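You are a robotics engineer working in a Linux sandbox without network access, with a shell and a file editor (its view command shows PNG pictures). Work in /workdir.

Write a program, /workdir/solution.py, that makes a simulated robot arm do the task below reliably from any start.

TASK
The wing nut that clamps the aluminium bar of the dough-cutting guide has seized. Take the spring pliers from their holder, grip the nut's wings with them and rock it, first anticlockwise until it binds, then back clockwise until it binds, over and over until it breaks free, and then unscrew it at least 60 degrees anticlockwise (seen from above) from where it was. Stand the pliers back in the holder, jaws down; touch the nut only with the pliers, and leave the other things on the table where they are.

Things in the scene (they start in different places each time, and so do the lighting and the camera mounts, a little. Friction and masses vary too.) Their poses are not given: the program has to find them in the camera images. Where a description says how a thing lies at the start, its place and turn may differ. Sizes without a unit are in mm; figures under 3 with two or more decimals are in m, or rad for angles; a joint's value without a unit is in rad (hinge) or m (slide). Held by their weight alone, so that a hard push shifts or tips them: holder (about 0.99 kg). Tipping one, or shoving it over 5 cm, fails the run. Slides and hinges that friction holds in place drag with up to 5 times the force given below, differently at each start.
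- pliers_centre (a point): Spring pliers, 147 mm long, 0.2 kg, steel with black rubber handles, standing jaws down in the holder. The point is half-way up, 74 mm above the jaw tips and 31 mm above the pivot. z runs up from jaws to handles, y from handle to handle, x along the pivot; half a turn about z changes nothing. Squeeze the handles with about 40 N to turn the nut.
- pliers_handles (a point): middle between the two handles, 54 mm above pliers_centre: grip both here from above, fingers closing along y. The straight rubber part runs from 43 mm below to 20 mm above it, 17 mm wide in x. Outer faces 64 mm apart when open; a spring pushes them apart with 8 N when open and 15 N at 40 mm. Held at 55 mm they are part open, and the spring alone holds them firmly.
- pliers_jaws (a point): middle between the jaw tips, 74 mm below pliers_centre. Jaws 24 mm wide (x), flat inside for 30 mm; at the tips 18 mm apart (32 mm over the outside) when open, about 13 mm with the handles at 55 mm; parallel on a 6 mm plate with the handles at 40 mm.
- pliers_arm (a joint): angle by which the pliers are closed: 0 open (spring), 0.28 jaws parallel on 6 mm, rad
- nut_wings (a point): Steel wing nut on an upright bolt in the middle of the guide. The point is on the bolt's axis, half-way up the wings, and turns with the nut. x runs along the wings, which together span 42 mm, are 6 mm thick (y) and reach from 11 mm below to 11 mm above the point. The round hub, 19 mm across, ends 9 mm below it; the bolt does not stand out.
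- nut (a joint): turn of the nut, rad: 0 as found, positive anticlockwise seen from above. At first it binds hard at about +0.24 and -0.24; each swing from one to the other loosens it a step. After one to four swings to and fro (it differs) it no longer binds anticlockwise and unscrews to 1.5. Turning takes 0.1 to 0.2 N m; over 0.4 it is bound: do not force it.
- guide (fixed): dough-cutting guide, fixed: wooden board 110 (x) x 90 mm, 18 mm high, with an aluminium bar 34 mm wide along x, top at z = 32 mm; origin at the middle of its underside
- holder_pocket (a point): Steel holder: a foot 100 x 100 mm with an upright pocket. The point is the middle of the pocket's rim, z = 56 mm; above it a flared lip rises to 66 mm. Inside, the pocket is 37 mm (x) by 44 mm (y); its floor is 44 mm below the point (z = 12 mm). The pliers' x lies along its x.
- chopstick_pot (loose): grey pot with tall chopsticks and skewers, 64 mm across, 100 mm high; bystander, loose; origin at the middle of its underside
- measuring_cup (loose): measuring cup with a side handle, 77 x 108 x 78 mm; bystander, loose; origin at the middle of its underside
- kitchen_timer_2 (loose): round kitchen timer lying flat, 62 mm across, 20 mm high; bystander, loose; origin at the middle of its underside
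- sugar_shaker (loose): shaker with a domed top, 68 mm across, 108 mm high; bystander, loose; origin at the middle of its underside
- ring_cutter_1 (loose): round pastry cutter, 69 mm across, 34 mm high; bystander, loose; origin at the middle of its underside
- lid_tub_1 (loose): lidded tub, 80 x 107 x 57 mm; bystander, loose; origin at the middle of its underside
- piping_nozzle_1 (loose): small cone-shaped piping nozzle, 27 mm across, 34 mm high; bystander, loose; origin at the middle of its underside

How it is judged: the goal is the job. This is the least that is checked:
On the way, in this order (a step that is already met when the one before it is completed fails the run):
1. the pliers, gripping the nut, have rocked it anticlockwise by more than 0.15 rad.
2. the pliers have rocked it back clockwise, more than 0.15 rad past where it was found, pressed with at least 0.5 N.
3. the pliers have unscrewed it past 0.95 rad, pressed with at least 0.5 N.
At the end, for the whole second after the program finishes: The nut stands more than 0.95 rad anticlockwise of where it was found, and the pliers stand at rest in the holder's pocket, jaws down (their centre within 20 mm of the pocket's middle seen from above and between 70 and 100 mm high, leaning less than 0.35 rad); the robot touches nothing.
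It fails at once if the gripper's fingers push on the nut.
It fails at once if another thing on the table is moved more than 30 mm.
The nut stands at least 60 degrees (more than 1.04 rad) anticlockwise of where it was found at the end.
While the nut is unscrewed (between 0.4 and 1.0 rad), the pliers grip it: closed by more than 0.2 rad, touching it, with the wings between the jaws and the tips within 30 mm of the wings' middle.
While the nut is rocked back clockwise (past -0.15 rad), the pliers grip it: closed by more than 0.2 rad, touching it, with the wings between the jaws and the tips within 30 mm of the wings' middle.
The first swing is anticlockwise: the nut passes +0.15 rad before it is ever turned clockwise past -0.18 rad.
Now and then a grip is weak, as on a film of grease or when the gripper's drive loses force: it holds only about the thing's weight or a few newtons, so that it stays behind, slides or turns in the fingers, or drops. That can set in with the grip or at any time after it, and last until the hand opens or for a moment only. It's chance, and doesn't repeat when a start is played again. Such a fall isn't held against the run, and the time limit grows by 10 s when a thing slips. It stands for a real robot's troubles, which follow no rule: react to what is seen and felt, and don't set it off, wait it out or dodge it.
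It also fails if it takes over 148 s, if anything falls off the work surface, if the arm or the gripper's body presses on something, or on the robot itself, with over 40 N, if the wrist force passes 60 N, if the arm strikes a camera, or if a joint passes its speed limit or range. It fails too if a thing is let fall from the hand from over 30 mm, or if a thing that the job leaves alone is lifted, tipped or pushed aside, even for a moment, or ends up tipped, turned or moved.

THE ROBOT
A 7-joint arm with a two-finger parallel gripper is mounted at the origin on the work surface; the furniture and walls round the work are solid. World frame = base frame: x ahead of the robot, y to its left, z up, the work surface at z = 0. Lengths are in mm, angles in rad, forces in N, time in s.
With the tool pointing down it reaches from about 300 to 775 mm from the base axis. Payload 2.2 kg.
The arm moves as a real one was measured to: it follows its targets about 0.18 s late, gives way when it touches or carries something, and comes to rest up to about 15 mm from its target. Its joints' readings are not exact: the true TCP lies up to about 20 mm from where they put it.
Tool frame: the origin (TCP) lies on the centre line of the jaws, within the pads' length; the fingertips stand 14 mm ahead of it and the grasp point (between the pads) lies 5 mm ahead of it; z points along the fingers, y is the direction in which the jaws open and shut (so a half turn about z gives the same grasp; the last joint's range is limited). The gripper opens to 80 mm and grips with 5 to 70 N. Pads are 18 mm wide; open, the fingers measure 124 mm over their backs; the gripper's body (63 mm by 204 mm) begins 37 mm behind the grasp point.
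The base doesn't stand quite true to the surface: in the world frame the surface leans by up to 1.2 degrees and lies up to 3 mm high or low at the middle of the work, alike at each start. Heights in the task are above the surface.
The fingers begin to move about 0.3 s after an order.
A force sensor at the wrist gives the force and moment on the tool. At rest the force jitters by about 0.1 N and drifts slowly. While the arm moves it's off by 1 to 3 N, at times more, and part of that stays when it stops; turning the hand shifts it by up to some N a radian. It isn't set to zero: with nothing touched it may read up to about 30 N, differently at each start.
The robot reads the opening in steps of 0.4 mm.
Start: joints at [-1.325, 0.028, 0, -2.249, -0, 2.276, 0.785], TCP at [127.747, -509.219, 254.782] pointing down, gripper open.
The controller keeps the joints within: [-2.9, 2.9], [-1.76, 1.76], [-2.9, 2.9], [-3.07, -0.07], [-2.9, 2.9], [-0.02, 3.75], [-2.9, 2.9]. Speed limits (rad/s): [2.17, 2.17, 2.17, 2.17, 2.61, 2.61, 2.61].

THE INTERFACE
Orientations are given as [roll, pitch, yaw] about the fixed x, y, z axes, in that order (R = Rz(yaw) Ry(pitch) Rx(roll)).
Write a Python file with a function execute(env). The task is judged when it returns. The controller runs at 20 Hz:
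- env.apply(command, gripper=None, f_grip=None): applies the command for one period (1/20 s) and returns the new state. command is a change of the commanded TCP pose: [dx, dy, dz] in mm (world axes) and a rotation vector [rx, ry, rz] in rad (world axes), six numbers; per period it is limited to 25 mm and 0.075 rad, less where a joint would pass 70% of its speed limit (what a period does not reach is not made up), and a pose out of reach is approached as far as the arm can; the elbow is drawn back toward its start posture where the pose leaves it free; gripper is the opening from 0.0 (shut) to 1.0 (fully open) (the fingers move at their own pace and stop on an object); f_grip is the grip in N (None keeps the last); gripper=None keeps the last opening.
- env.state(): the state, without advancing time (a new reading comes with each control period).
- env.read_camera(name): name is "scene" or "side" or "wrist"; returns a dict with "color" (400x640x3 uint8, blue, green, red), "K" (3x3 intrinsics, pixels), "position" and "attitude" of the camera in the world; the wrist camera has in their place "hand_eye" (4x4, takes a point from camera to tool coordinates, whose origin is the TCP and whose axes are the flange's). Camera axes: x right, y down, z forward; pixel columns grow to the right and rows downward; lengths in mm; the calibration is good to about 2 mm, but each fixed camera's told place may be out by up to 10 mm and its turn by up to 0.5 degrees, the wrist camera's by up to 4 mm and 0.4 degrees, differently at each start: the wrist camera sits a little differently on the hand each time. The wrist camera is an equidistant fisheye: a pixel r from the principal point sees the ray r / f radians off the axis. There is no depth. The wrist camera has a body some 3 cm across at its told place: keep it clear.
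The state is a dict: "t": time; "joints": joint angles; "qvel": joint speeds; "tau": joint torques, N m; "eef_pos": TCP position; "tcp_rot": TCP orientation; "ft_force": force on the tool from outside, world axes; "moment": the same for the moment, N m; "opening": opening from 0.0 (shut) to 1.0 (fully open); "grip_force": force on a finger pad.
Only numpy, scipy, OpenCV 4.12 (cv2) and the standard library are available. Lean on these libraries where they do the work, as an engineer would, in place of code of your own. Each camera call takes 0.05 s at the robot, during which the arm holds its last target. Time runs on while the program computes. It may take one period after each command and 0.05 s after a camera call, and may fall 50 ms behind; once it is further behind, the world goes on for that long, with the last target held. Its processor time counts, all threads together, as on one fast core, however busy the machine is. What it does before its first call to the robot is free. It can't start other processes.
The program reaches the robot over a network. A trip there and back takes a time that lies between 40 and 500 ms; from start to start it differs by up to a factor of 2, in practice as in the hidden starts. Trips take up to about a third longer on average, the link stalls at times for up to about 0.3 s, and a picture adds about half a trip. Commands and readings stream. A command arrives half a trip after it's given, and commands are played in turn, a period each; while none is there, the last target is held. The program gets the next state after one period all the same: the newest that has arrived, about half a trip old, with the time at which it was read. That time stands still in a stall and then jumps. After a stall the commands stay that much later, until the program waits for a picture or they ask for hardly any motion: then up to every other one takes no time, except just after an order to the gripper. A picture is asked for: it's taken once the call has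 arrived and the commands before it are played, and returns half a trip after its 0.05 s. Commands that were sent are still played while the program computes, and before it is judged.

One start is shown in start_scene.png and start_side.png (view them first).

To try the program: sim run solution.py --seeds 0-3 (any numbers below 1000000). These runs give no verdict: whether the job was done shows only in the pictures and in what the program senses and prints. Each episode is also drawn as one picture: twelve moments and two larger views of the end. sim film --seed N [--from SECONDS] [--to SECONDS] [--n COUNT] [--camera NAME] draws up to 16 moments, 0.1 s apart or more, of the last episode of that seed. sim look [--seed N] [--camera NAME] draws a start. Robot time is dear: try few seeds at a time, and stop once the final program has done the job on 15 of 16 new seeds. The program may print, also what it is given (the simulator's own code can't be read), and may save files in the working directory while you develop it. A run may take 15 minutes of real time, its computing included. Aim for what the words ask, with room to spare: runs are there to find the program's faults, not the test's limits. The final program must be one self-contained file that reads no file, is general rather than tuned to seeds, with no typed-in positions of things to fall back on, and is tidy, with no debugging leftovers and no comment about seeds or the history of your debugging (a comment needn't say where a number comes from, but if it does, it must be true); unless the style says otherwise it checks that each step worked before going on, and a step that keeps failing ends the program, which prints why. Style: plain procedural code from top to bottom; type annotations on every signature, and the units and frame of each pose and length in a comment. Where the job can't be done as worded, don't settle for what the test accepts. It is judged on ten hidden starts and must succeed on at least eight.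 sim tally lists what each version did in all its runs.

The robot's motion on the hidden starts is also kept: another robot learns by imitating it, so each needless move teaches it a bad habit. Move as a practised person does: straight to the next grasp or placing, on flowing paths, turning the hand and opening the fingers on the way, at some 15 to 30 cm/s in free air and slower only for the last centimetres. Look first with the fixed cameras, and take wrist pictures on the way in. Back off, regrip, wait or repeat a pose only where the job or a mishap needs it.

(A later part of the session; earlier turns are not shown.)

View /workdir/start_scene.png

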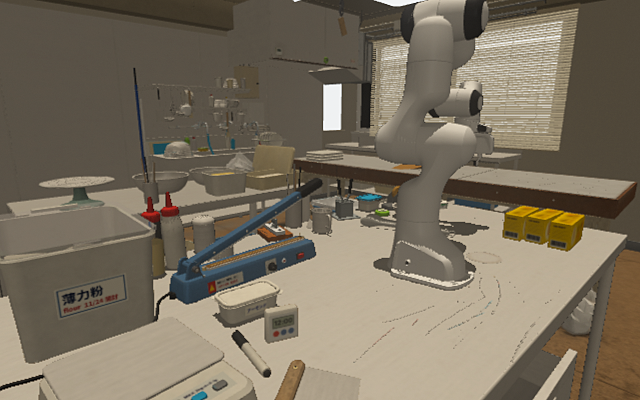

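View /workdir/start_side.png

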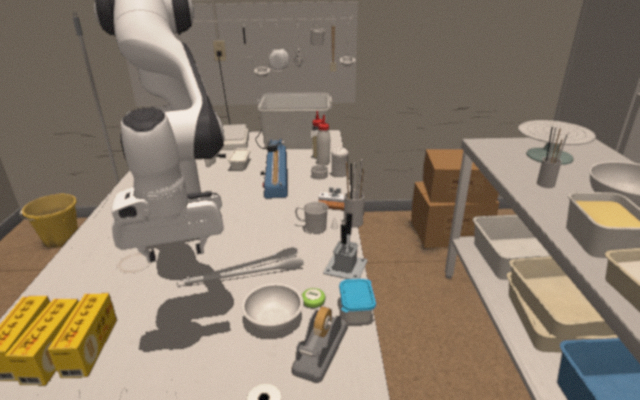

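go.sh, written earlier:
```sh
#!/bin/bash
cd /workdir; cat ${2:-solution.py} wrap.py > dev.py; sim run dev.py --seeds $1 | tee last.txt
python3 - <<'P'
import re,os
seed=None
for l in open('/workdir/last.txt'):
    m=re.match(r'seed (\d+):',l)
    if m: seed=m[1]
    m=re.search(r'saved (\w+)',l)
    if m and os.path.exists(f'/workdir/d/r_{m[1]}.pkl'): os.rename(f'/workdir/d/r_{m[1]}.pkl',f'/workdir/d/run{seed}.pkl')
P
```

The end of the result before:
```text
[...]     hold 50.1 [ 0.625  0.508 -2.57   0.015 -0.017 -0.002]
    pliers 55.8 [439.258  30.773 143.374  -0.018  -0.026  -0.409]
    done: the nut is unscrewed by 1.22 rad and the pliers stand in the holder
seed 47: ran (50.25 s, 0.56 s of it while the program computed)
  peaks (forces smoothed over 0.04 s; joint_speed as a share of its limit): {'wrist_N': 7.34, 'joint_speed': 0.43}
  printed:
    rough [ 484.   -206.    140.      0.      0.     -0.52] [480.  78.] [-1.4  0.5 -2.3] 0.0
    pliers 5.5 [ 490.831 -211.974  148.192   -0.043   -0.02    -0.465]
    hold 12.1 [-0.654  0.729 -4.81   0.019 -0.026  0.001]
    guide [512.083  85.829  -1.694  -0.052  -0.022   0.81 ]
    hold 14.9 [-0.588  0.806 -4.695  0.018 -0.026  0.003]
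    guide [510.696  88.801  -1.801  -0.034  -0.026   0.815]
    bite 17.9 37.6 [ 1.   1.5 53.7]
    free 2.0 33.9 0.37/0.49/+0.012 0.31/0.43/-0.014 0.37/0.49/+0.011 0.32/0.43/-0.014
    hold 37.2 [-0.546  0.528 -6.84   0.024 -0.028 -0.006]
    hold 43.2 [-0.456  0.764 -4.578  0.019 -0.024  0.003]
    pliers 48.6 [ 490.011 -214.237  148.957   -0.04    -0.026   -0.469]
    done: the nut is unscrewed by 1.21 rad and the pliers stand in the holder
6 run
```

```bash
cd /workdir && cat work.py && cat go.sh wrap.py && ls pics | tail -30
```

```text
"""Free the seized wing nut with the spring pliers, then stand the pliers back in their holder.

Lengths are in mm, angles in rad, forces in N, torques in N m. A pose is a 4x4 matrix that takes points from the
named frame into the world frame (as the joint readings place it) unless its comment says otherwise.
Pliers frame: origin between the handles where they are gripped, z up the handles, y from handle to handle.
Guide frame: origin in the middle of the board's underside, z up the bolt, x along the bar.
"""
import itertools
from dataclasses import dataclass
from typing import Any

import cv2
import numpy as np
from scipy.ndimage import gaussian_filter1d, map_coordinates
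from scipy.optimize import least_squares
from scipy.spatial.transform import Rotation

Array = np.ndarray

PERIOD = 0.05  # s per command
LAG = 14  # periods until a command shows in the readings
FREE_SPEED = 280.0  # mm/s
GRIP_FORCE = 40.0  # N
STROKE = 80.0  # mm, widest opening of the fingers
CARRY_OPENING = 55.0  # mm, handles part open and held by their spring

GRASP_AHEAD = 5.0  # mm from the TCP to the grasp point, along tool z
JAW_TIPS = np.array([0.0, 0.0, -128.0])  # mm, pliers frame
PIVOT_DEPTH = 85.0  # mm from the pliers' origin down to the pivot
SHUT = 0.28  # rad by which the pliers are closed when the jaws are parallel on the wings
BITE_OPENING = 37.0  # mm between the fingers with the jaws squeezed on the wings
PADS = np.array([[0.1, -45.2, 5.0], [0.1, 44.2, 5.0]])  # mm, tool frame: middles of the open pads' dark patches
PAD_PIXELS = 1950  # size of such a patch in a wrist picture

# Heights in mm above the table. The chopsticks, the tallest things near the work, reach about 240 mm.
HANDLES_HEIGHT = 140.0  # pliers' origin in the holder
VIEW_HEIGHT = 285.0  # TCP, for the look at the pliers
CARRY_HEIGHT = 262.0  # jaw tips, on the way across
HOVER_HEIGHT = 105.0  # jaw tips, for the last look at the nut
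WINGS_TOP = 66.0
BITE_HEIGHT = 52.0  # jaw tips on the wings, clear of the hub, which ends at 46 mm
POCKET_FLOOR = 12.0
POCKET_LIP = 66.0

BIND_ANGLE = 0.24  # rad either way at which the seized nut binds
BIND_EXCESS = 0.11  # N m above the nut's drag that count as bound
BIND_STIFFNESS = 9.0  # N m/rad with which the torque rises in a bind
SWING = 0.295  # rad of aim that just press the nut into its bind, since the arm lags its aim
GIVE = 0.075  # rad that the arm and the grip give way per N m
GOAL_ANGLE = 1.22  # rad, between the 60 degrees asked for and the end of the nut's travel
ENOUGH_ANGLE = 1.12  # rad at which the nut counts as unscrewed
LAST_SWING = 122.0  # s after which there is no time left to swing again and put the pliers back


class Failure(Exception):
    """The job cannot go on; the message says why."""


class Mishap(Exception):
    """A step went wrong in a way that a fresh grip on the pliers may cure."""


class LostBite(Exception):
    """The jaws no longer turn the nut."""


LOG = []  # DBG
@dataclass
class View:
    """One picture and the camera that took it."""
    color: Array  # blue, green, red
    K: Array  # intrinsics, pixels
    pose: Array  # camera pose
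    fisheye: bool


@dataclass
class Arm:
    """What the program knows of the robot."""
    env: Any
    state: dict  # newest readings
    command: Array  # TCP pose last sent
    aim: Array  # TCP pose wanted
    trim: Array  # command minus aim, to make up for friction and sag: world mm and rotation vector
    history: list  # (aim, trim) of each period so far
    mount_error: Array  # mm, tool frame: the wrist camera's true place less its told one
    hold: Array | None = None  # pliers pose in the tool frame while they are held


@dataclass
class Nut:
    """What the program knows of the nut."""
    guide: Array  # guide pose, rough until the wrist camera has seen it
    seen: bool = False
    angle: float = 0.0  # rad anticlockwise of where it was found, which is with its wings along the bar
    free: bool = False  # it no longer binds anticlockwise
    unscrewed: bool = False


@dataclass
class Bite:
    """One grip of the jaws on the wings."""
    straight: Array  # TCP pose at which the hand's angle about the bolt counts as 0
    unloaded: float  # N m about world z that the wrist reads with nothing touched
    slip: float = 0.0  # rad by which the hand's angle leads the nut's
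    drag: float = 0.2  # N m that it takes to turn the nut between its binds


# ---------------------------------------------------------------- geometry

def pose(position: Any = (0, 0, 0), rotvec: Any = (0, 0, 0)) -> Array:
    """Pose from a position in mm and a rotation vector in rad."""
    matrix = np.eye(4)
    matrix[:3, :3] = Rotation.from_rotvec(rotvec).as_matrix()
    matrix[:3, 3] = position
    return matrix


def transform(frame: Array, points: Any) -> Array:
    """Points (mm) given in a frame, expressed in that frame's parent."""
    return np.asarray(points, float) @ frame[:3, :3].T + frame[:3, 3]


def difference(a: Array, b: Array) -> Array:
    """The move from pose b to pose a: shift in mm and rotation vector, world axes."""
    return np.r_[a[:3, 3] - b[:3, 3], Rotation.from_matrix(a[:3, :3] @ b[:3, :3].T).as_rotvec()]


def moved(start: Array, move: Any) -> Array:
    """A pose after a move (shift in mm and rotation vector, world axes)."""
    end = pose(start[:3, 3] + move[:3], move[3:])
    end[:3, :3] = end[:3, :3] @ start[:3, :3]
    return end


def at_height(start: Array, z: float) -> Array:
    """The same pose at world height z (mm)."""
    return moved(start, [0, 0, z - start[2, 3], 0, 0, 0])


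def facing(frame: Array, heading: Array) -> Array:
    """Of a pose and its half turn about z, the one whose x is nearer to a heading (world x, y)."""
    return frame if frame[:2, 0] @ heading >= 0 else frame @ pose(rotvec=[0, 0, np.pi])


def yaw_of(frame: Array) -> float:
    """Heading (rad) of a frame's x seen from above."""
    return float(np.arctan2(frame[1, 0], frame[0, 0]))


def lean(frame: Array) -> float:
    """Angle (rad) between a frame's z and its parent's z."""
    return float(np.arccos(np.clip(frame[2, 2], -1, 1)))


IDEAL_HOLD = pose([0, 0, GRASP_AHEAD], [np.pi, 0, 0])  # pliers pose in the tool frame; it is its own inverse


# ---------------------------------------------------------------- pictures

def project(view: View, points: Array) -> Array:
    """Pixels at which world points (mm) appear."""
    seen = transform(np.linalg.inv(view.pose), points)
    if view.fisheye:
        off_axis = np.maximum(np.hypot(seen[..., 0], seen[..., 1]), 1e-9)
        scale = np.arctan2(off_axis, seen[..., 2]) / off_axis
    else:
        scale = 1 / np.maximum(seen[..., 2], 1.0)
    return seen[..., :2] * (view.K[0, 0] * scale)[..., None] + view.K[:2, 2]


def sample(image: Array, pixels: Array) -> Array:
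    """Values of a one-channel image at fractional pixels."""
    return map_coordinates(image, [pixels[..., 1], pixels[..., 0]], order=1, mode="nearest")


def floor_grid(centre: Any, half_x: float, half_y: float, step: float) -> Array:
    """A level grid of world points (mm) around a centre."""
    x, y = np.meshgrid(np.arange(-half_x, half_x + 1, step), np.arange(-half_y, half_y + 1, step), indexing="ij")
    return np.stack([x, y, np.zeros_like(x)], -1) + centre


def work_area(step: float) -> Array:
    """Grid of world points (mm) on the table ahead of the robot, within its reach."""
    return floor_grid([500.0, 0.0, 0.0], 200.0, 450.0, step)


def brightness(view: View) -> Array:
    """The picture in grey, lightly smoothed."""
    return cv2.GaussianBlur(view.color.astype(np.float32).mean(2), (0, 0), 0.6)


def wood_colour(view: View) -> tuple[Array, Array]:
    """Per pixel, how like the guide's orange wood it is (0 to 1, also in shadow), and its excess of red."""
    blue, green, red = cv2.split(cv2.GaussianBlur(view.color.astype(np.float32), (0, 0), 0.8) + 3)
    warm, yellow = np.log(red / green), np.log(green / blue)
    white = (green > np.percentile(green[::4, ::4], 80)) & (np.abs(warm) < 0.25) & (np.abs(yellow) < 0.3)
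    warm_cast, yellow_cast = np.median(warm[white]), np.median(yellow[white])
    warm, yellow = warm - warm_cast, yellow - yellow_cast
    wood = np.clip((warm - 0.24) / 0.16, 0, 1) * (yellow > 0.25 * warm) * (yellow < 1.7 * warm)
    return wood.astype(np.float32), red - green * np.exp(warm_cast)


def edge_profiles(image: Array, pixels: Array, normals: Array, reach: float) -> tuple[Array, Array]:
    """Offsets (pixels, four to a pixel) along each normal, and the image's values there."""
    offsets = np.arange(-reach - 2, reach + 2.01, 0.25)
    sideways = np.array([-1.0, 0.0, 1.0])[:, None] * (normals[:, ::-1] * [1, -1])[:, None, None]
    spots = pixels[:, None, None] + offsets[:, None, None] * normals[:, None, None] + sideways
    return offsets, sample(image, spots).mean(2)


# ---------------------------------------------------------------- finding the pliers

def handle_line(heights: Array, yaw: float, outward: float = 0.0) -> Array:
    """Points (mm, world axes, from the pliers' origin) up both open handles, or further outward: [handle, point]."""
    spread = 27.5 + heights * SHUT / 2 + outward
    return np.array([np.stack([-np.sin(yaw) * spread * s, np.cos(yaw) * spread * s, heights], 1) for s in (1, -1)])


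def spot_pliers(view: View) -> Array:
    """Rough pliers pose from a fixed camera: two dark upright strokes that end where handles end."""
    level = np.log(brightness(view) + 8)
    strokes = cv2.morphologyEx(level, cv2.MORPH_BLACKHAT, np.ones((1, 15)))
    places = work_area(4.0).reshape(-1, 3) + [0, 0, HANDLES_HEIGHT]
    places = places[sample(cv2.dilate(strokes, np.ones((15, 25))), project(view, places)) > 0.35]
    best, found = 0.45, None
    heights = np.array([-37.0, -24.0, -11.0, 2.0, 14.0, 35.0, -60.0])  # five on the rubber, then one past each end
    for yaw in np.arange(-np.pi / 2, np.pi / 2, np.pi / 18):
        dark = sample(strokes, project(view, places[:, None, None] + handle_line(heights, yaw)))
        score = dark[..., :5].mean((1, 2)) + dark[..., :5].min((1, 2)) / 2 - dark[..., 5:].min(1).mean(1) / 2
        if score.max(initial=0) > best:
            best, found = score.max(), pose(places[score.argmax()], [0, 0, yaw])
    if found is None:
        raise Failure("the side camera shows no pliers")
    return facing(found, found[:2, 3])  # with x away from the base the last joint has room to turn


def search_pliers(view: View, near: Array) -> Array:
    """Pliers pose near a rough one that best puts both handles on black in a wrist picture."""
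    level = np.log(brightness(view) + 4)
    places = floor_grid(near[:3, 3], 68.0, 68.0, 4.0).reshape(-1, 1, 1, 3)
    best, found = -np.inf, near
    for yaw in np.arange(-np.pi / 2, np.pi / 2, np.pi / 20):
        on = sample(level, project(view, places + handle_line(np.array([-36.0, -18.0, 0.0, 14.0]), yaw)))
        beside = np.hstack([handle_line(np.array([-36.0]), yaw, -16), handle_line(np.array([14.0]), yaw, 14)])
        score = sample(level, project(view, places + beside)).mean((1, 2)) - on.mean((1, 2)) - on.max((1, 2))
        if score.max() > best:
            best, found = score.max(), pose(places[score.argmax(), 0, 0], [0, 0, yaw])
    return facing(found, found[:2, 3])


def handle_surface() -> Array:
    """Points (mm, from the pivot, pliers shut) on the +y handle's rubber: a box with rounded edges."""
    turn, rise = np.meshgrid(np.arange(12) * np.pi / 6, np.linspace(-1.3, 1.3, 7))
    ball = np.stack([np.cos(turn) * np.cos(rise), np.sin(turn) * np.cos(rise), np.sin(rise)], -1).reshape(-1, 3)
    corners = np.array(list(itertools.product((-4.9, 4.9), (14.7, 16.4), (45.4, 101.3))))
    return (corners[:, None] + 3.6 * ball).reshape(-1, 3)


def swing_handles(points: Array, closed: float) -> Array:
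    """Handle points (mm, from the pivot, pliers shut) in the pliers frame when closed by the given angle."""
    angle = np.sign(points[:, 1]) * (closed - SHUT) / 2
    x, y, z = points.T
    return np.stack([x, y * np.cos(angle) - z * np.sin(angle), y * np.sin(angle) + z * np.cos(angle) - PIVOT_DEPTH], 1)


def handle_outline(view: View, pliers: Array, closed: float) -> tuple[Array, Array]:
    """Handle points (mm, from the pivot, pliers shut) on the outline seen, and their outward normals in the picture."""
    points, normals = [], []
    for side in (1, -1):
        surface = handle_surface() * [1, side, 1]
        seen = transform(np.linalg.inv(view.pose) @ pliers, swing_handles(surface, closed))
        flat = seen[:, :2] / seen[:, 2:]
        hull = cv2.convexHull(flat.astype(np.float32), returnPoints=False)[:, 0]
        hull = np.r_[hull, hull[0]]
        arc = np.r_[0, np.cumsum(np.linalg.norm(np.diff(flat[hull], axis=0), axis=1))]
        even = np.linspace(0, arc[-1], 70, endpoint=False)
        ring = np.stack([np.interp(even, arc, column) for column in surface[hull].T], 1)
        pixels = project(view, transform(pliers, swing_handles(ring, closed)))
        tangents = np.roll(pixels, -1, 0) - np.roll(pixels, 1, 0)
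        points.append(ring)
        normals.append(tangents[:, ::-1] * [1, -1] / np.linalg.norm(tangents, axis=1, keepdims=True))
    return np.vstack(points), np.vstack(normals)


def fit_pliers(view: View, guess: Array, closed: float) -> Array | None:
    """Pliers pose that lays the handles' outline on the black in a wrist picture; None if it does not fit.

    closed is about how far (rad) the pliers are closed.
    """
    grey = brightness(view)
    leeway = np.array([30, 30, 30, 0.2, 0.2, 0.5, 0.2])  # shift (mm), turn and closing (rad) that cost one pixel
    change = np.zeros(7)
    for reach in (14, 8, 4, 2.5):
        pliers = guess @ pose(change[:3], change[3:6])
        points, normals = handle_outline(view, pliers, closed + change[6])
        pixels = project(view, transform(pliers, swing_handles(points, closed + change[6])))
        offsets, profiles = edge_profiles(grey, pixels, normals, reach)
        black = np.percentile(profiles[:, :8].mean(1), 30)
        inner, outer = profiles[:, :-16], profiles[:, 16:]
        contrast = np.log((outer + 4) / (np.maximum(inner, black) + 4)) * (inner < 1.5 * black + 6)
        at_edge = np.abs(np.arange(len(offsets)) - 8 - contrast.argmax(1)[:, None]) <= 6
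        steepest = (gaussian_filter1d(profiles, 2, axis=1, order=1) * at_edge).argmax(1)
        good = contrast.max(1) > 0.4
        if good.sum() < 50:
            return None
        edges = pixels + offsets[steepest, None] * normals

        def misfit(x: Array) -> Array:
            model = transform(guess @ pose(x[:3], x[3:6]), swing_handles(points, closed + x[6]))
            return np.r_[np.sum((project(view, model) - edges) * normals, 1)[good], x / leeway]

        fit = least_squares(misfit, change, loss="soft_l1", f_scale=0.5, x_scale=leeway, max_nfev=10, ftol=1e-2)
        change = fit.x
    return guess @ pose(change[:3], change[3:6]) if np.sum(np.abs(fit.fun[:-7]) < 1) >= 80 else None
< truncated lines 316-543 >
...t("hold", round(arm.state["t"], 1), difference(IDEAL_HOLD @ arm.hold, np.eye(4)).round(3))  # DBG
            return True
    print("NO HOLD SEEN")  # DBG
    return False


def see_jaws_and_nut(arm: Arm, nut: Nut) -> None:
    """Find the guide and the held pliers in one wrist picture, and make sure they sit well enough to work with."""
    view = wrist_view(arm)
    held = see_hold(arm, view)
    guide = fit_guide(view, nut.guide) if nut.seen else None
    if guide is None:
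        guide = fit_guide(view, search_guide(view, nut.guide))
    if guide is None:
        raise Mishap("the guide cannot be made out")
    print("guide", difference(guide, np.eye(4)).round(3))  # DBG
    wings = np.array([0, 0, BITE_HEIGHT])  # the fitted tilt is uncertain: keep the wings' place and stand it upright
    nut.guide, nut.seen = pose(transform(guide, wings) - wings, [0, 0, yaw_of(guide)]), True
    slip = IDEAL_HOLD @ arm.hold
    if not held or lean(slip) > 0.2 or abs(yaw_of(slip)) > 0.2 or np.any(np.abs(slip[:3, 3]) > [6, 6, 16]):
        raise Mishap("the pliers have slipped in the fingers")


def see_standing_pliers(arm: Arm, near: Array) -> Array | None:
    """Pose of the pliers standing near a rough one, from a new wrist picture; None if they do not stand there."""
    view = wrist_view(arm)
    pliers = fit_pliers(view, search_pliers(view, near), 0.0)
    print("pliers", round(arm.state["t"], 1), pliers is not None and difference(pliers, np.eye(4)).round(3))  # DBG
    return pliers if pliers is not None and lean(pliers) < 0.35 else None


# ---------------------------------------------------------------- the pliers

def open_fingers(arm: Arm, opening: float) -> None:
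    """Widen the fingers to an opening (mm), and wait until they are seen to be well on the way."""
    for _ in range(50):
        tick(arm, arm.aim, opening)
        if finger_gap(arm) > opening - 12:
            return
    raise Failure("the fingers do not open")


def take_pliers(arm: Arm, pliers: Array) -> None:
    """Come down on the standing pliers (their pose) and grip their handles part open."""
    inward = np.r_[-pliers[:2, 3] / np.linalg.norm(pliers[:2, 3]), 0, 0, 0, 0]
    arm.trim = 2.5 * inward  # the hand drifts outward as it comes down, and again as it grips
    if not lower(arm, moved(pliers @ IDEAL_HOLD, 2.5 * inward), np.zeros(3), 2.0, 0.0, 2.5):
        raise Mishap("the fingers struck the handles")
    for _ in range(40):
        tick(arm, arm.aim, CARRY_OPENING)
        if finger_gap(arm) < CARRY_OPENING + 4 and arm.state["grip_force"] > 5:
            arm.hold = IDEAL_HOLD
            return
    raise Mishap("the fingers did not get a firm hold of the handles")


def is_down(arm: Arm, goal: Array) -> bool:
    """Whether the readings soon show the TCP at about the height of a goal pose."""
    for _ in range(LAG + 10):
        if arm.state["eef_pos"][2] - goal[2, 3] < 10:
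            return True
        tick(arm, arm.aim)
    return False


def return_pliers(arm: Arm, pocket: Array) -> None:
    """Carry the pliers to the holder and stand them in it (pocket: pose of their tips when they stand there)."""
    open_fingers(arm, CARRY_OPENING)
    for _ in range(3):
        above = hand_for(pocket @ pose([0, 0, HOVER_HEIGHT - POCKET_FLOOR]), arm.hold)
        far = np.linalg.norm(difference(above, arm.aim)[:2]) > 50
        glide(arm, [overhead(arm.aim), overhead(above), above] if far else [at_height(arm.aim, above[2, 3]), above])
        see_hold(arm, wrist_view(arm))
        rebase(arm)
        goal = hand_onto(arm, pocket)
        lower(arm, goal, transform(arm.hold, JAW_TIPS), 1.6, POCKET_LIP - POCKET_FLOOR + 4, 5.0)
        if is_down(arm, goal):
            return
    raise Failure("the pliers do not go into the holder")


def let_go(arm: Arm, home: Array) -> Array:
    """Open the hand, draw it back above the pliers' own place (pose) and look; returns the pose they stand in."""
    arm.hold = None
    open_fingers(arm, STROKE)
    above = at_height(home @ IDEAL_HOLD, VIEW_HEIGHT - 30)
    far = np.linalg.norm(difference(above, arm.aim)[:2]) > 50
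    glide(arm, [at_height(arm.aim, max(arm.aim[2, 3], VIEW_HEIGHT)), at_height(above, VIEW_HEIGHT)] if far else [above])
    pliers = see_standing_pliers(arm, home)
    if pliers is None:
        raise Failure("the pliers do not stand in the holder; they have fallen")
    return pliers


# ---------------------------------------------------------------- the nut

def jaws_at(nut: Nut, height: float, turn: float = 0.0) -> Array:
    """Pose for the pliers' tips on the bolt's axis at a height (mm), turned (rad) from the wings' line."""
    return nut.guide @ pose([0, 0, height], [0, 0, nut.angle + turn])


def about_bolt(nut: Nut, hand: Array, angle: float) -> Array:
    """A TCP pose turned anticlockwise about the bolt by an angle (rad)."""
    return nut.guide @ pose(rotvec=[0, 0, angle]) @ np.linalg.inv(nut.guide) @ hand


def biting(arm: Arm) -> bool:
    """Whether the fingers squeeze the handles as they do with the wings flat between the jaws."""
    return abs(finger_gap(arm) - BITE_OPENING) < 3.5 and arm.state["grip_force"] > 0.5 * GRIP_FORCE


def check_squeeze(arm: Arm) -> None:
    """Make sure that the fingers, told to shut, do squeeze."""
    if arm.state["grip_force"] < 0.5 * GRIP_FORCE:
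        raise Mishap("the fingers' grip has gone weak")


def bring_pliers(arm: Arm, nut: Nut) -> None:
    """Carry the pliers from the holder to just above the nut, finding it on the way."""
    glide(arm, [overhead(arm.aim), hand_for(jaws_at(nut, CARRY_HEIGHT), arm.hold)])
    see_jaws_and_nut(arm, nut)
    glide(arm, [hand_for(jaws_at(nut, CARRY_HEIGHT - 30), arm.hold), hand_for(jaws_at(nut, HOVER_HEIGHT), arm.hold)])


def bite_nut(arm: Arm, nut: Nut, turn: float) -> Bite | None:
    """Lower the jaws over the wings, turned (rad) from where these are thought to lie, and squeeze; None on a miss."""
    see_jaws_and_nut(arm, nut)
    rebase(arm)
    if not nut.free:
        nut.angle = float(np.clip(nut.angle, -BIND_ANGLE, BIND_ANGLE))
    unloaded = arm.state["moment"][2]
    goal, tips = hand_onto(arm, jaws_at(nut, BITE_HEIGHT, turn)), transform(arm.hold, JAW_TIPS)
    if not lower(arm, goal, tips, 0.8, WINGS_TOP - BITE_HEIGHT + 5, 2.0):
        return None
    for _ in range(45):
        steer(arm, tips)
        tick(arm, arm.aim, 0.0)
        if arm.state["grip_force"] > 0.8 * GRIP_FORCE:
            break
    print("bite", round(arm.state["t"], 1), round(finger_gap(arm), 1), (transform(np.linalg.inv(jaws_at(nut, 0)) @ tcp(arm.state), tips)).round(1))  # DBG
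    check_squeeze(arm)
    if not biting(arm) or arm.state["eef_pos"][2] - goal[2, 3] > 8:
        return None
    nut.angle += turn
    arm.trim = arm.trim * [1, 1, 1, 1, 1, 0]
    return Bite(about_bolt(nut, arm.aim, -nut.angle), unloaded)


def turn_to(arm: Arm, nut: Nut, bite: Bite, angle: float) -> float:
    """One period of turning the hand about the bolt towards an angle (rad); returns the torque given, anticlockwise."""
    tick(arm, about_bolt(nut, bite.straight, angle))
    if not biting(arm):
        pause(arm, LAG * PERIOD)  # stop, and let the readings catch up with the stop
    hand = difference(tcp(arm.state), bite.straight)[5] - bite.slip
    if not biting(arm):
        nut.angle = float(np.clip(nut.angle, hand - 0.4, hand + 0.4))  # slack jaws still push the wings along
        check_squeeze(arm)
        raise LostBite()
    nut.angle = hand
    return bite.unloaded - arm.state["moment"][2]


def swing(arm: Arm, nut: Nut, bite: Bite, way: int) -> bool:
    """Swing the nut one way (+1 anticlockwise) up to its bind; False if it runs on past where that should be.

    It works loose only if it leaves each bind briskly and eases into the next. It clicks on the way, with a brief
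    rise in torque, so a bind counts only once the hand has come to rest in it.
    """
    angle, start = difference(arm.aim, bite.straight)[5], way * nut.angle
    reach = SWING + GIVE * bite.drag
    drags, waited = [], 0.0
    while waited < 4.5:
        ahead = way * (angle - bite.slip)
        if ahead < 0.12 - 1e-6:
            angle += way * min(1.45 * PERIOD, 0.12 - ahead)
        elif ahead < reach - 1e-6:
            angle += way * min(0.15 * PERIOD, reach - ahead)
        else:
            waited += PERIOD
            angle += way * 0.07 * PERIOD * (waited > (LAG + 2) * PERIOD)  # no bind yet: feel on for it
        torque = way * turn_to(arm, nut, bite, angle)
        if max(start + 0.04, -0.1) < way * nut.angle < BIND_ANGLE - 0.03:
            drags.append(torque)
        if waited < 0.4 or way * nut.angle < 0.1 or abs(arm.state["qvel"][6]) > (0.05 if waited < 1.2 else 0.11):
            continue
        if drags:
            bite.drag = float(np.percentile(drags, 35))
        excess = torque - bite.drag
        if excess > BIND_EXCESS:
            bite.slip += nut.angle - way * (BIND_ANGLE + excess / BIND_STIFFNESS)
            LOG.append(f"{bite.drag:.2f}/{torque:.2f}/{bite.slip:+.3f}")  # DBG
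            return True
        if way > 0 and nut.angle > BIND_ANGLE + 0.05 and excess < BIND_EXCESS / 2:
            return False
    raise LostBite()


def unscrew(arm: Arm, nut: Nut, bite: Bite) -> bool:
    """Turn the nut on to the goal angle, starting gently, and see that it is there; False if it binds after all."""
    for _ in range(3):
        start, goal = difference(arm.aim, bite.straight)[5], GOAL_ANGLE + bite.slip + GIVE * (bite.drag + 0.4)
        for share in np.linspace(0, 1, int(20 + 28 * abs(goal - start)))[1:]:
            torque = turn_to(arm, nut, bite, start + (goal - start) * (1 - np.cos(np.pi * share)) / 2)
            if torque > bite.drag + 3 * BIND_EXCESS and nut.angle < 2 * BIND_ANGLE:
                return False
        view = wrist_view(arm)
        turn_to(arm, nut, bite, goal)
        if see_hold(arm, view):
            seen = yaw_of(np.linalg.inv(nut.guide) @ tcp(arm.state) @ arm.hold)
            bite.slip, nut.angle = bite.slip + nut.angle - seen, seen
        if nut.angle > ENOUGH_ANGLE:
            return True
    raise LostBite()


def rock_and_unscrew(arm: Arm, nut: Nut, bite: Bite) -> None:
    """Rock the gripped nut from bind to bind until it runs on anticlockwise, then unscrew it."""
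    way = 1 if nut.angle < 0.17 else -1
    while not nut.unscrewed:
        if nut.free:
            print("free", len(LOG) / 2, round(arm.state["t"], 1), *LOG)  # DBG
            nut.free = nut.unscrewed = unscrew(arm, nut, bite)
        elif arm.state["t"] > LAST_SWING:
            raise Mishap("the nut has not come free")
        else:
            nut.free = not swing(arm, nut, bite, way)
            way = -way


def work_nut(arm: Arm, nut: Nut) -> None:
    """From just above the nut, bite on it and work it loose, biting anew if the jaws miss it or lose it."""
    for turn in (0.0, 0.0, 0.25, -0.25):
        bite = bite_nut(arm, nut, turn if nut.angle else 0.0)
        try:
            if bite is not None:
                rock_and_unscrew(arm, nut, bite)
                return
        except LostBite:
            print(f"{arm.state['t']:.1f} s: the jaws have lost their bite")
        open_fingers(arm, CARRY_OPENING)
        above = hand_for(jaws_at(nut, HOVER_HEIGHT), arm.hold)
        glide(arm, [at_height(arm.aim, above[2, 3] - 15), above])
    raise Mishap("the jaws do not hold the wings")


# ---------------------------------------------------------------- the job

def do_job(arm: Arm) -> None:
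    """Find things, work the nut loose and put the pliers back, gripping them afresh after a mishap."""
    side, scene = fixed_view(arm, "side"), fixed_view(arm, "scene")
    arm.mount_error = measure_mount(arm)
    nut = Nut(spot_guide([side, scene]))
    rough = spot_pliers(side)
    print("rough", difference(rough, np.eye(4)).round(2), nut.guide[:2, 3], arm.mount_error.round(1), round(arm.state["t"], 1))  # DBG
    glide(arm, [at_height(rough @ IDEAL_HOLD, VIEW_HEIGHT)], STROKE)
    home = pliers = see_standing_pliers(arm, rough)
    if home is None:
        raise Failure("the pliers are not where the side camera showed them")
    pocket = home @ pose(JAW_TIPS)

    for _ in range(4):
        try:
            take_pliers(arm, pliers)
            if not nut.unscrewed:
                bring_pliers(arm, nut)
                work_nut(arm, nut)
        except Mishap as mishap:
            print(f"{arm.state['t']:.1f} s: {mishap}")
        try:
            if arm.hold is not None:
                return_pliers(arm, pocket)
        except Mishap as mishap:
            print(f"{arm.state['t']:.1f} s: {mishap}")
        pliers = let_go(arm, home)
        seated = np.all(np.abs(transform(np.linalg.inv(pocket) @ pliers, JAW_TIPS)) < [16, 16, 10])
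        if nut.unscrewed and seated:
            print(f"done: the nut is unscrewed by {nut.angle:.2f} rad and the pliers stand in the holder")
            return
        if arm.state["t"] > LAST_SWING and not nut.unscrewed:
            raise Failure("there is no time left to work on the nut")
    raise Failure("four tries have gone wrong")


def execute(env: Any) -> None:
    """Entry point."""
    np.set_printoptions(suppress=True, linewidth=200)  # DBG
    state = env.state()
    start, zero = tcp(state), np.zeros(6)
    try:
        do_job(Arm(env, state, start, start, zero, [(start, zero)] * 2 * LAG, np.zeros(3)))
    except Failure as failure:
        print(f"stopped: {failure}")
#!/bin/bash
cd /workdir; cat ${2:-work.py} wrap.py > dev.py; sim run dev.py --seeds $1 | tee last.txt
python3 - <<'P'
import re,os
seed=None
for l in open('/workdir/last.txt'):
    m=re.match(r'seed (\d+):',l)
    if m: seed=m[1]
    m=re.search(r'saved (\w+)',l)
    if m and os.path.exists(f'/workdir/d/r_{m[1]}.pkl'): os.rename(f'/workdir/d/r_{m[1]}.pkl',f'/workdir/d/run{seed}.pkl')
P


_execute = execute
def execute(env):
    import pickle, traceback, hashlib
    log, pics = [], []
    class Rec:
        def state(self): return env.state()
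        def apply(self, c, gripper=None, f_grip=None):
            s = env.apply(c, gripper=gripper, f_grip=f_grip); log.append((np.array(c), gripper, s)); return s
        def read_camera(self, n):
            c = env.read_camera(n); pics.append((n, c, env.state())); return c
    try: _execute(Rec())
    except Exception: print(traceback.format_exc())
    k = '%d' % abs(pics[0][1]['position'].sum() * 1000) if pics and 'position' in pics[0][1] else 'x'
    print('saved', k); pickle.dump((log, pics), open('/workdir/d/r_%s.pkl' % k, 'wb'))
film_11_0.png
film_11_1.png
film_11_2.png
film_11_3.png
film_13_0.png
film_13_2.png
film_15_0.png
film_15_2.png
film_21_0.png
film_21_1.png
film_21_2.png
film_21_3.png
film_21_4.png
film_21_5.png
film_23_3.png
film_23_5.png
film_29_15.png
film_29_22.png
film_29_28.png
film_29_35.png
film_29_47.png
film_29_6.png
film_2_0.png
film_3_0.png
film_5_0.png
film_5_1.png
film_7_0.png
film_7_1.png
part_0_2.png
```

```bash
cd /workdir && sed -n 314,548p work.py
```

View /workdir/pics/film_29_15.png

```text
        change = fit.x
    return guess @ pose(change[:3], change[3:6]) if np.sum(np.abs(fit.fun[:-7]) < 1) >= 80 else None


# ---------------------------------------------------------------- finding the guide

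def spot_guide(views: list[View]) -> Array:
    """Rough guide pose, its x taken to point away from the base: where both fixed cameras see wood on the table."""
    places = work_area(6.0)
    score = np.ones(places.shape[:2])
    for view in views:
        wood = sample(wood_colour(view)[0], project(view, places + [0, 0, 12]))
        score *= cv2.GaussianBlur(wood, (0, 0), 6) + 0.02
    if score.max() < 0.002:
        raise Failure("the fixed cameras show no guide")
    place = places.reshape(-1, 3)[score.argmax()]
    return pose(place, [0, 0, np.arctan2(place[1], place[0])])


def search_guide(view: View, near: Array) -> Array:
    """Guide pose near a rough one that best matches two strips of wood in a wrist picture."""
    places = floor_grid(near[:3, 3], 200.0, 200.0, 2.5)
    wood = sample(wood_colour(view)[0], project(view, places + [0, 0, 18]))
    patch = floor_grid([0, 0, 0], 80.0, 80.0, 2.5)
    best, found = -np.inf, near
    for yaw in np.arange(-np.pi / 2, np.pi / 2, np.pi / 24):
        along, across, _ = np.moveaxis(np.abs(transform(pose(rotvec=[0, 0, -yaw]), patch)), 2, 0)
        strips = (along < 55) & (across < 45) & (across > 17)
        around = (along < 65) & (across < 57) & ~strips
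        score = cv2.filter2D(wood, -1, (strips / strips.sum() - around / around.sum()).astype(np.float32))
        if score.max() > best:
            best, found = score.max(), pose(places.reshape(-1, 3)[score.argmax()], [0, 0, yaw])
    return facing(found, near[:2, 0])


def wood_outline(eye: Array) -> tuple[Array, Array]:
    """Points where the wood ends as seen from eye, and the directions out of the wood (all mm, guide frame)."""
    rows = []
    for s in (1, -1):
        for x in np.arange(-48, 49, 4):
            rows.append([x, 45 * s, 0 if eye[1] * s > 45 else 18, 0, s, 0])
            rows.append([x, 17 * s, 18 if eye[1] * s > 17 else 32, 0, -s, 0])
        for y in np.r_[-40:-23:2, 24:41:2]:
            rows.append([55 * s, y, 0 if eye[0] * s > 55 else 18, s, 0, 0])
    return np.array(rows, float)[:, :3], np.array(rows, float)[:, 3:]


def fit_guide(view: View, guess: Array) -> Array | None:
    """Guide pose that lays the wood's outline on a wrist picture; None if it does not fit."""
    wood, red = wood_colour(view)
    level = pose(guess[:3, 3], [0, 0, yaw_of(guess)])
    change = np.zeros(6)
    for reach in (9, 4, 2.5):
        guide = level @ pose(change[:3], change[3:])
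        points, outward = wood_outline(transform(np.linalg.inv(guide), view.pose[:3, 3]))
        pixels = project(view, transform(guide, points))
        tangents = project(view, transform(guide, points + np.cross(outward, [0, 0, 1]))) - pixels
        normals = tangents[:, ::-1] * [1, -1] / np.linalg.norm(tangents, axis=1, keepdims=True)
        offsets, reds = edge_profiles(red, pixels, normals, reach)
        _, woods = edge_profiles(wood, pixels, normals, reach)
        leaves_wood = woods[:, :-16] - woods[:, 16:] > 0.4
        fall = -gaussian_filter1d(reds, 2.5, axis=1, order=1)[:, 8:-8] * leaves_wood
        good = fall.max(1) > 0
        if good.sum() < 50:
            return None
        edges = pixels + offsets[8 + fall.argmax(1), None] * normals

        def misfit(x: Array) -> Array:
            model = transform(level @ pose(x[:3], x[3:]), points)
            return np.r_[np.sum((project(view, model) - edges) * normals, 1)[good], x[3:5] / 0.02]

        fit = least_squares(misfit, change, loss="soft_l1", f_scale=0.5, x_scale=[1, 1, 2, 0.02, 0.02, 0.01],
                            max_nfev=10, ftol=1e-2)
        change = fit.x
    return level @ pose(change[:3], change[3:]) if np.sum(np.abs(fit.fun[:-2]) < 1) >= 55 else None


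# ---------------------------------------------------------------- moving

def tcp(state: dict) -> Array:
    """TCP pose as read."""
    return pose(state["eef_pos"], Rotation.from_euler("xyz", state["tcp_rot"]).as_rotvec())


def finger_gap(arm: Arm) -> float:
    """Opening of the fingers, mm."""
    return arm.state["opening"] * STROKE


def miss(aim: Array, actual: Array, point: Array) -> Array:
    """How far a point (mm, tool frame) is from its aim seen from above: world x, y (mm) and, last of six, yaw (rad)."""
    shift = transform(aim, point) - transform(actual, point)
    return np.r_[shift[:2], 0, 0, 0, difference(aim, actual)[5]]


def tick(arm: Arm, aim: Array, opening: float | None = None) -> None:
    """One period towards a TCP pose; opening in mm. Notices when held pliers leave the fingers."""
    move = difference(moved(aim, arm.trim), arm.command)
    move /= max(1.0, np.linalg.norm(move[:3]) / 24, np.linalg.norm(move[3:]) / 0.074)  # the controller's limits
    gripper = None if opening is None else opening / STROKE
    arm.state = arm.env.apply(move, gripper=gripper, f_grip=GRIP_FORCE)
    arm.command, arm.aim = moved(arm.command, move), aim
    arm.history.append((aim, arm.trim))
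    if arm.hold is not None and arm.state["grip_force"] < 0.5:
        arm.hold = None
        raise Mishap("the pliers slid out of the fingers")


def steer(arm: Arm, point: Array) -> None:
    """Adjust the trim so that a point (mm, tool frame) comes over its aim, allowing for the readings' delay."""
    old_aim, old_trim = arm.history[-LAG]
    if np.linalg.norm(miss(arm.history[-LAG - 4][0], arm.history[-LAG + 4][0], point)[:2]) < 3:
        under_way = (arm.trim - old_trim) * [1, 1, 0, 0, 0, 1]
        arm.trim = arm.trim + 2.0 * PERIOD * (miss(old_aim, tcp(arm.state), point) - under_way)


def pause(arm: Arm, seconds: float, opening: float | None = None) -> None:
    """Keep the aim while the arm or the fingers (opening in mm) catch up."""
    for _ in range(round(seconds / PERIOD)):
        tick(arm, arm.aim, opening)


def glide(arm: Arm, stations: list[Array], opening: float | None = None) -> None:
    """Move through TCP poses in free air on one path with rounded corners; opening in mm."""
    start = arm.aim
    weights = np.array([1, 1, 1, 250, 250, 250])  # a radian counts as 250 mm
    corners = np.array([difference(station, start) for station in [start, *stations]]) * weights
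    along = np.r_[0, np.cumsum(np.linalg.norm(np.diff(corners, axis=0), axis=1) + 1e-3)]
    line = np.stack([np.interp(np.linspace(0, along[-1], 301), along, column) for column in corners.T], 1)
    padded = np.pad(line, ((150, 150), (0, 0)), mode="reflect", reflect_type="odd")
    line = gaussian_filter1d(padded, min(35 * 300 / along[-1], 22), axis=0)[150:-150]
    steps = np.linalg.norm(np.diff(line, axis=0), axis=1) + 1e-6
    done = np.cumsum(steps) - steps / 2
    pace = np.minimum(FREE_SPEED, np.sqrt(2 * np.minimum(600 * done, 400 * (steps.sum() - done))))  # mm/s
    times = np.r_[0, np.cumsum(steps / pace)]
    for time in np.linspace(0, times[-1], int(times[-1] / PERIOD) + 2)[1:]:
        arm.trim = 0.95 * arm.trim
        tick(arm, moved(start, np.array([np.interp(time, times, column) for column in line.T]) / weights), opening)


def lower(arm: Arm, goal: Array, point: Array, briskness: float, gate: float, tolerance: float) -> bool:
    """Come down on a TCP pose, slowing as it nears; False if something is in the way.

    The speed is briskness (1/s) times the height left. The arm waits at gate (mm above the goal), for 3 s at most,
    until a point (mm, tool frame) is within tolerance (mm) of the goal's vertical.
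    """
    offset = difference(arm.aim, goal)
    blend = max(0.6, 1.3 * np.linalg.norm(offset[3:]), np.linalg.norm(offset[:2]) / 150)  # s to get over the goal
    height, time, waited, through, unloaded = offset[2], 0.0, 0.0, False, arm.state["ft_force"][2]
    while height > 0 or not through:
        time += PERIOD
        if height <= gate and not through:
            waited += PERIOD
            through = waited > 3 or np.linalg.norm(miss(goal, tcp(arm.state), point)[:2]) < tolerance
        if height > gate or through:
            speed = np.clip(600 * (time + 0.6 - blend), 0, max(briskness * height, 22))  # mm/s
            height = max(height - speed * PERIOD, 0.0)
        left = (1 + np.cos(np.pi * min(time / blend, 1))) / 2
        steer(arm, point)
        tick(arm, moved(goal, np.r_[offset[:2] * left, height, offset[3:] * left]))
        if arm.state["ft_force"][2] - unloaded > 8:
            return False
    return True


def rebase(arm: Arm) -> None:
    """Take the resting arm's read pose as its aim, so that the next move starts from where it is."""
    arm.aim = tcp(arm.state)
    arm.trim = difference(arm.command, arm.aim)
    arm.history.extend([(arm.aim, arm.trim)] * 2 * LAG)


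def hand_for(place: Array, hold: Array) -> Array:
    """TCP pose that puts the pliers (hold: their pose in the tool frame) with their tips at a pose."""
    return place @ pose(-JAW_TIPS) @ np.linalg.inv(hold)


def hand_onto(arm: Arm, place: Array) -> Array:
    """TCP pose that brings the held pliers' tips to a pose; the hand keeps its tilt unless they lean markedly."""
    relative = np.linalg.inv(arm.aim @ arm.hold) @ place
    if lean(relative) > 0.1:
        return hand_for(place, arm.hold)
    turned = moved(arm.aim, [0, 0, 0, 0, 0, yaw_of(relative)])
    return moved(turned, np.r_[place[:3, 3] - transform(turned @ arm.hold, JAW_TIPS), 0, 0, 0])


def overhead(hand: Array) -> Array:
    """The same TCP pose at the height where held pliers clear everything."""
    return at_height(hand, CARRY_HEIGHT - JAW_TIPS[2] + GRASP_AHEAD)


# ---------------------------------------------------------------- looking

def fixed_view(arm: Arm, name: str) -> View:
    """Picture from a fixed camera."""
    shot = arm.env.read_camera(name)
    attitude = Rotation.from_euler("xyz", shot["attitude"]).as_rotvec()
    return View(shot["color"], shot["K"], pose(shot["position"], attitude), False)


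def measure_mount(arm: Arm) -> Array:
    """The wrist camera's true place less its told one (mm, tool frame), from where it sees the open pads."""
    shot = arm.env.read_camera("wrist")
    view = View(shot["color"], shot["K"], shot["hand_eye"], True)  # here the camera's pose is in the tool frame
    grey = cv2.GaussianBlur(brightness(view), (0, 0), 0.8)
    seen = []
    for column, row in project(view, PADS).round().astype(int):
        window = grey[row - 45:row + 46, column - 35:column + 36]
        dark = (window < np.sort(window, axis=None)[PAD_PIXELS]).astype(np.uint8)
        _, _, stats, centres = cv2.connectedComponentsWithStats(cv2.morphologyEx(dark, cv2.MORPH_OPEN, np.ones((7, 7))))
        seen.append(centres[1 + stats[1:, cv2.CC_STAT_AREA].argmax()] + [column - 35, row - 45])
    return least_squares(lambda error: (project(view, PADS - error) - seen).ravel(), np.zeros(3), bounds=(-4.5, 4.5)).x


def wrist_view(arm: Arm) -> View:
    """Picture from the wrist camera once the arm has come to rest."""
    pause(arm, 0.4)
    shot = arm.env.read_camera("wrist")
    arm.state = arm.env.state()
    return View(shot["color"], shot["K"], tcp(arm.state) @ pose(arm.mount_error) @ shot["hand_eye"], True)


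def see_hold(arm: Arm, view: View) -> bool:
    """Measure how the pliers sit in the fingers, trying slid and tipped places too; False if none fits."""
    closed = SHUT * np.clip((64 - finger_gap(arm)) / 24, 0, 1)
    for tip, slide in itertools.product((0.0, 0.3, -0.3), (0.0, -12.0)):
        pliers = fit_pliers(view, tcp(arm.state) @ arm.hold @ pose([0, 0, slide], [0, tip, 0]), closed)
        if pliers is not None:
            arm.hold = np.linalg.inv(tcp(arm.state)) @ pliers
            print("hold", round(arm.state["t"], 1), difference(IDEAL_HOLD @ arm.hold, np.eye(4)).round(3))  # DBG
            return True
    print("NO HOLD SEEN")  # DBG
    return False
```

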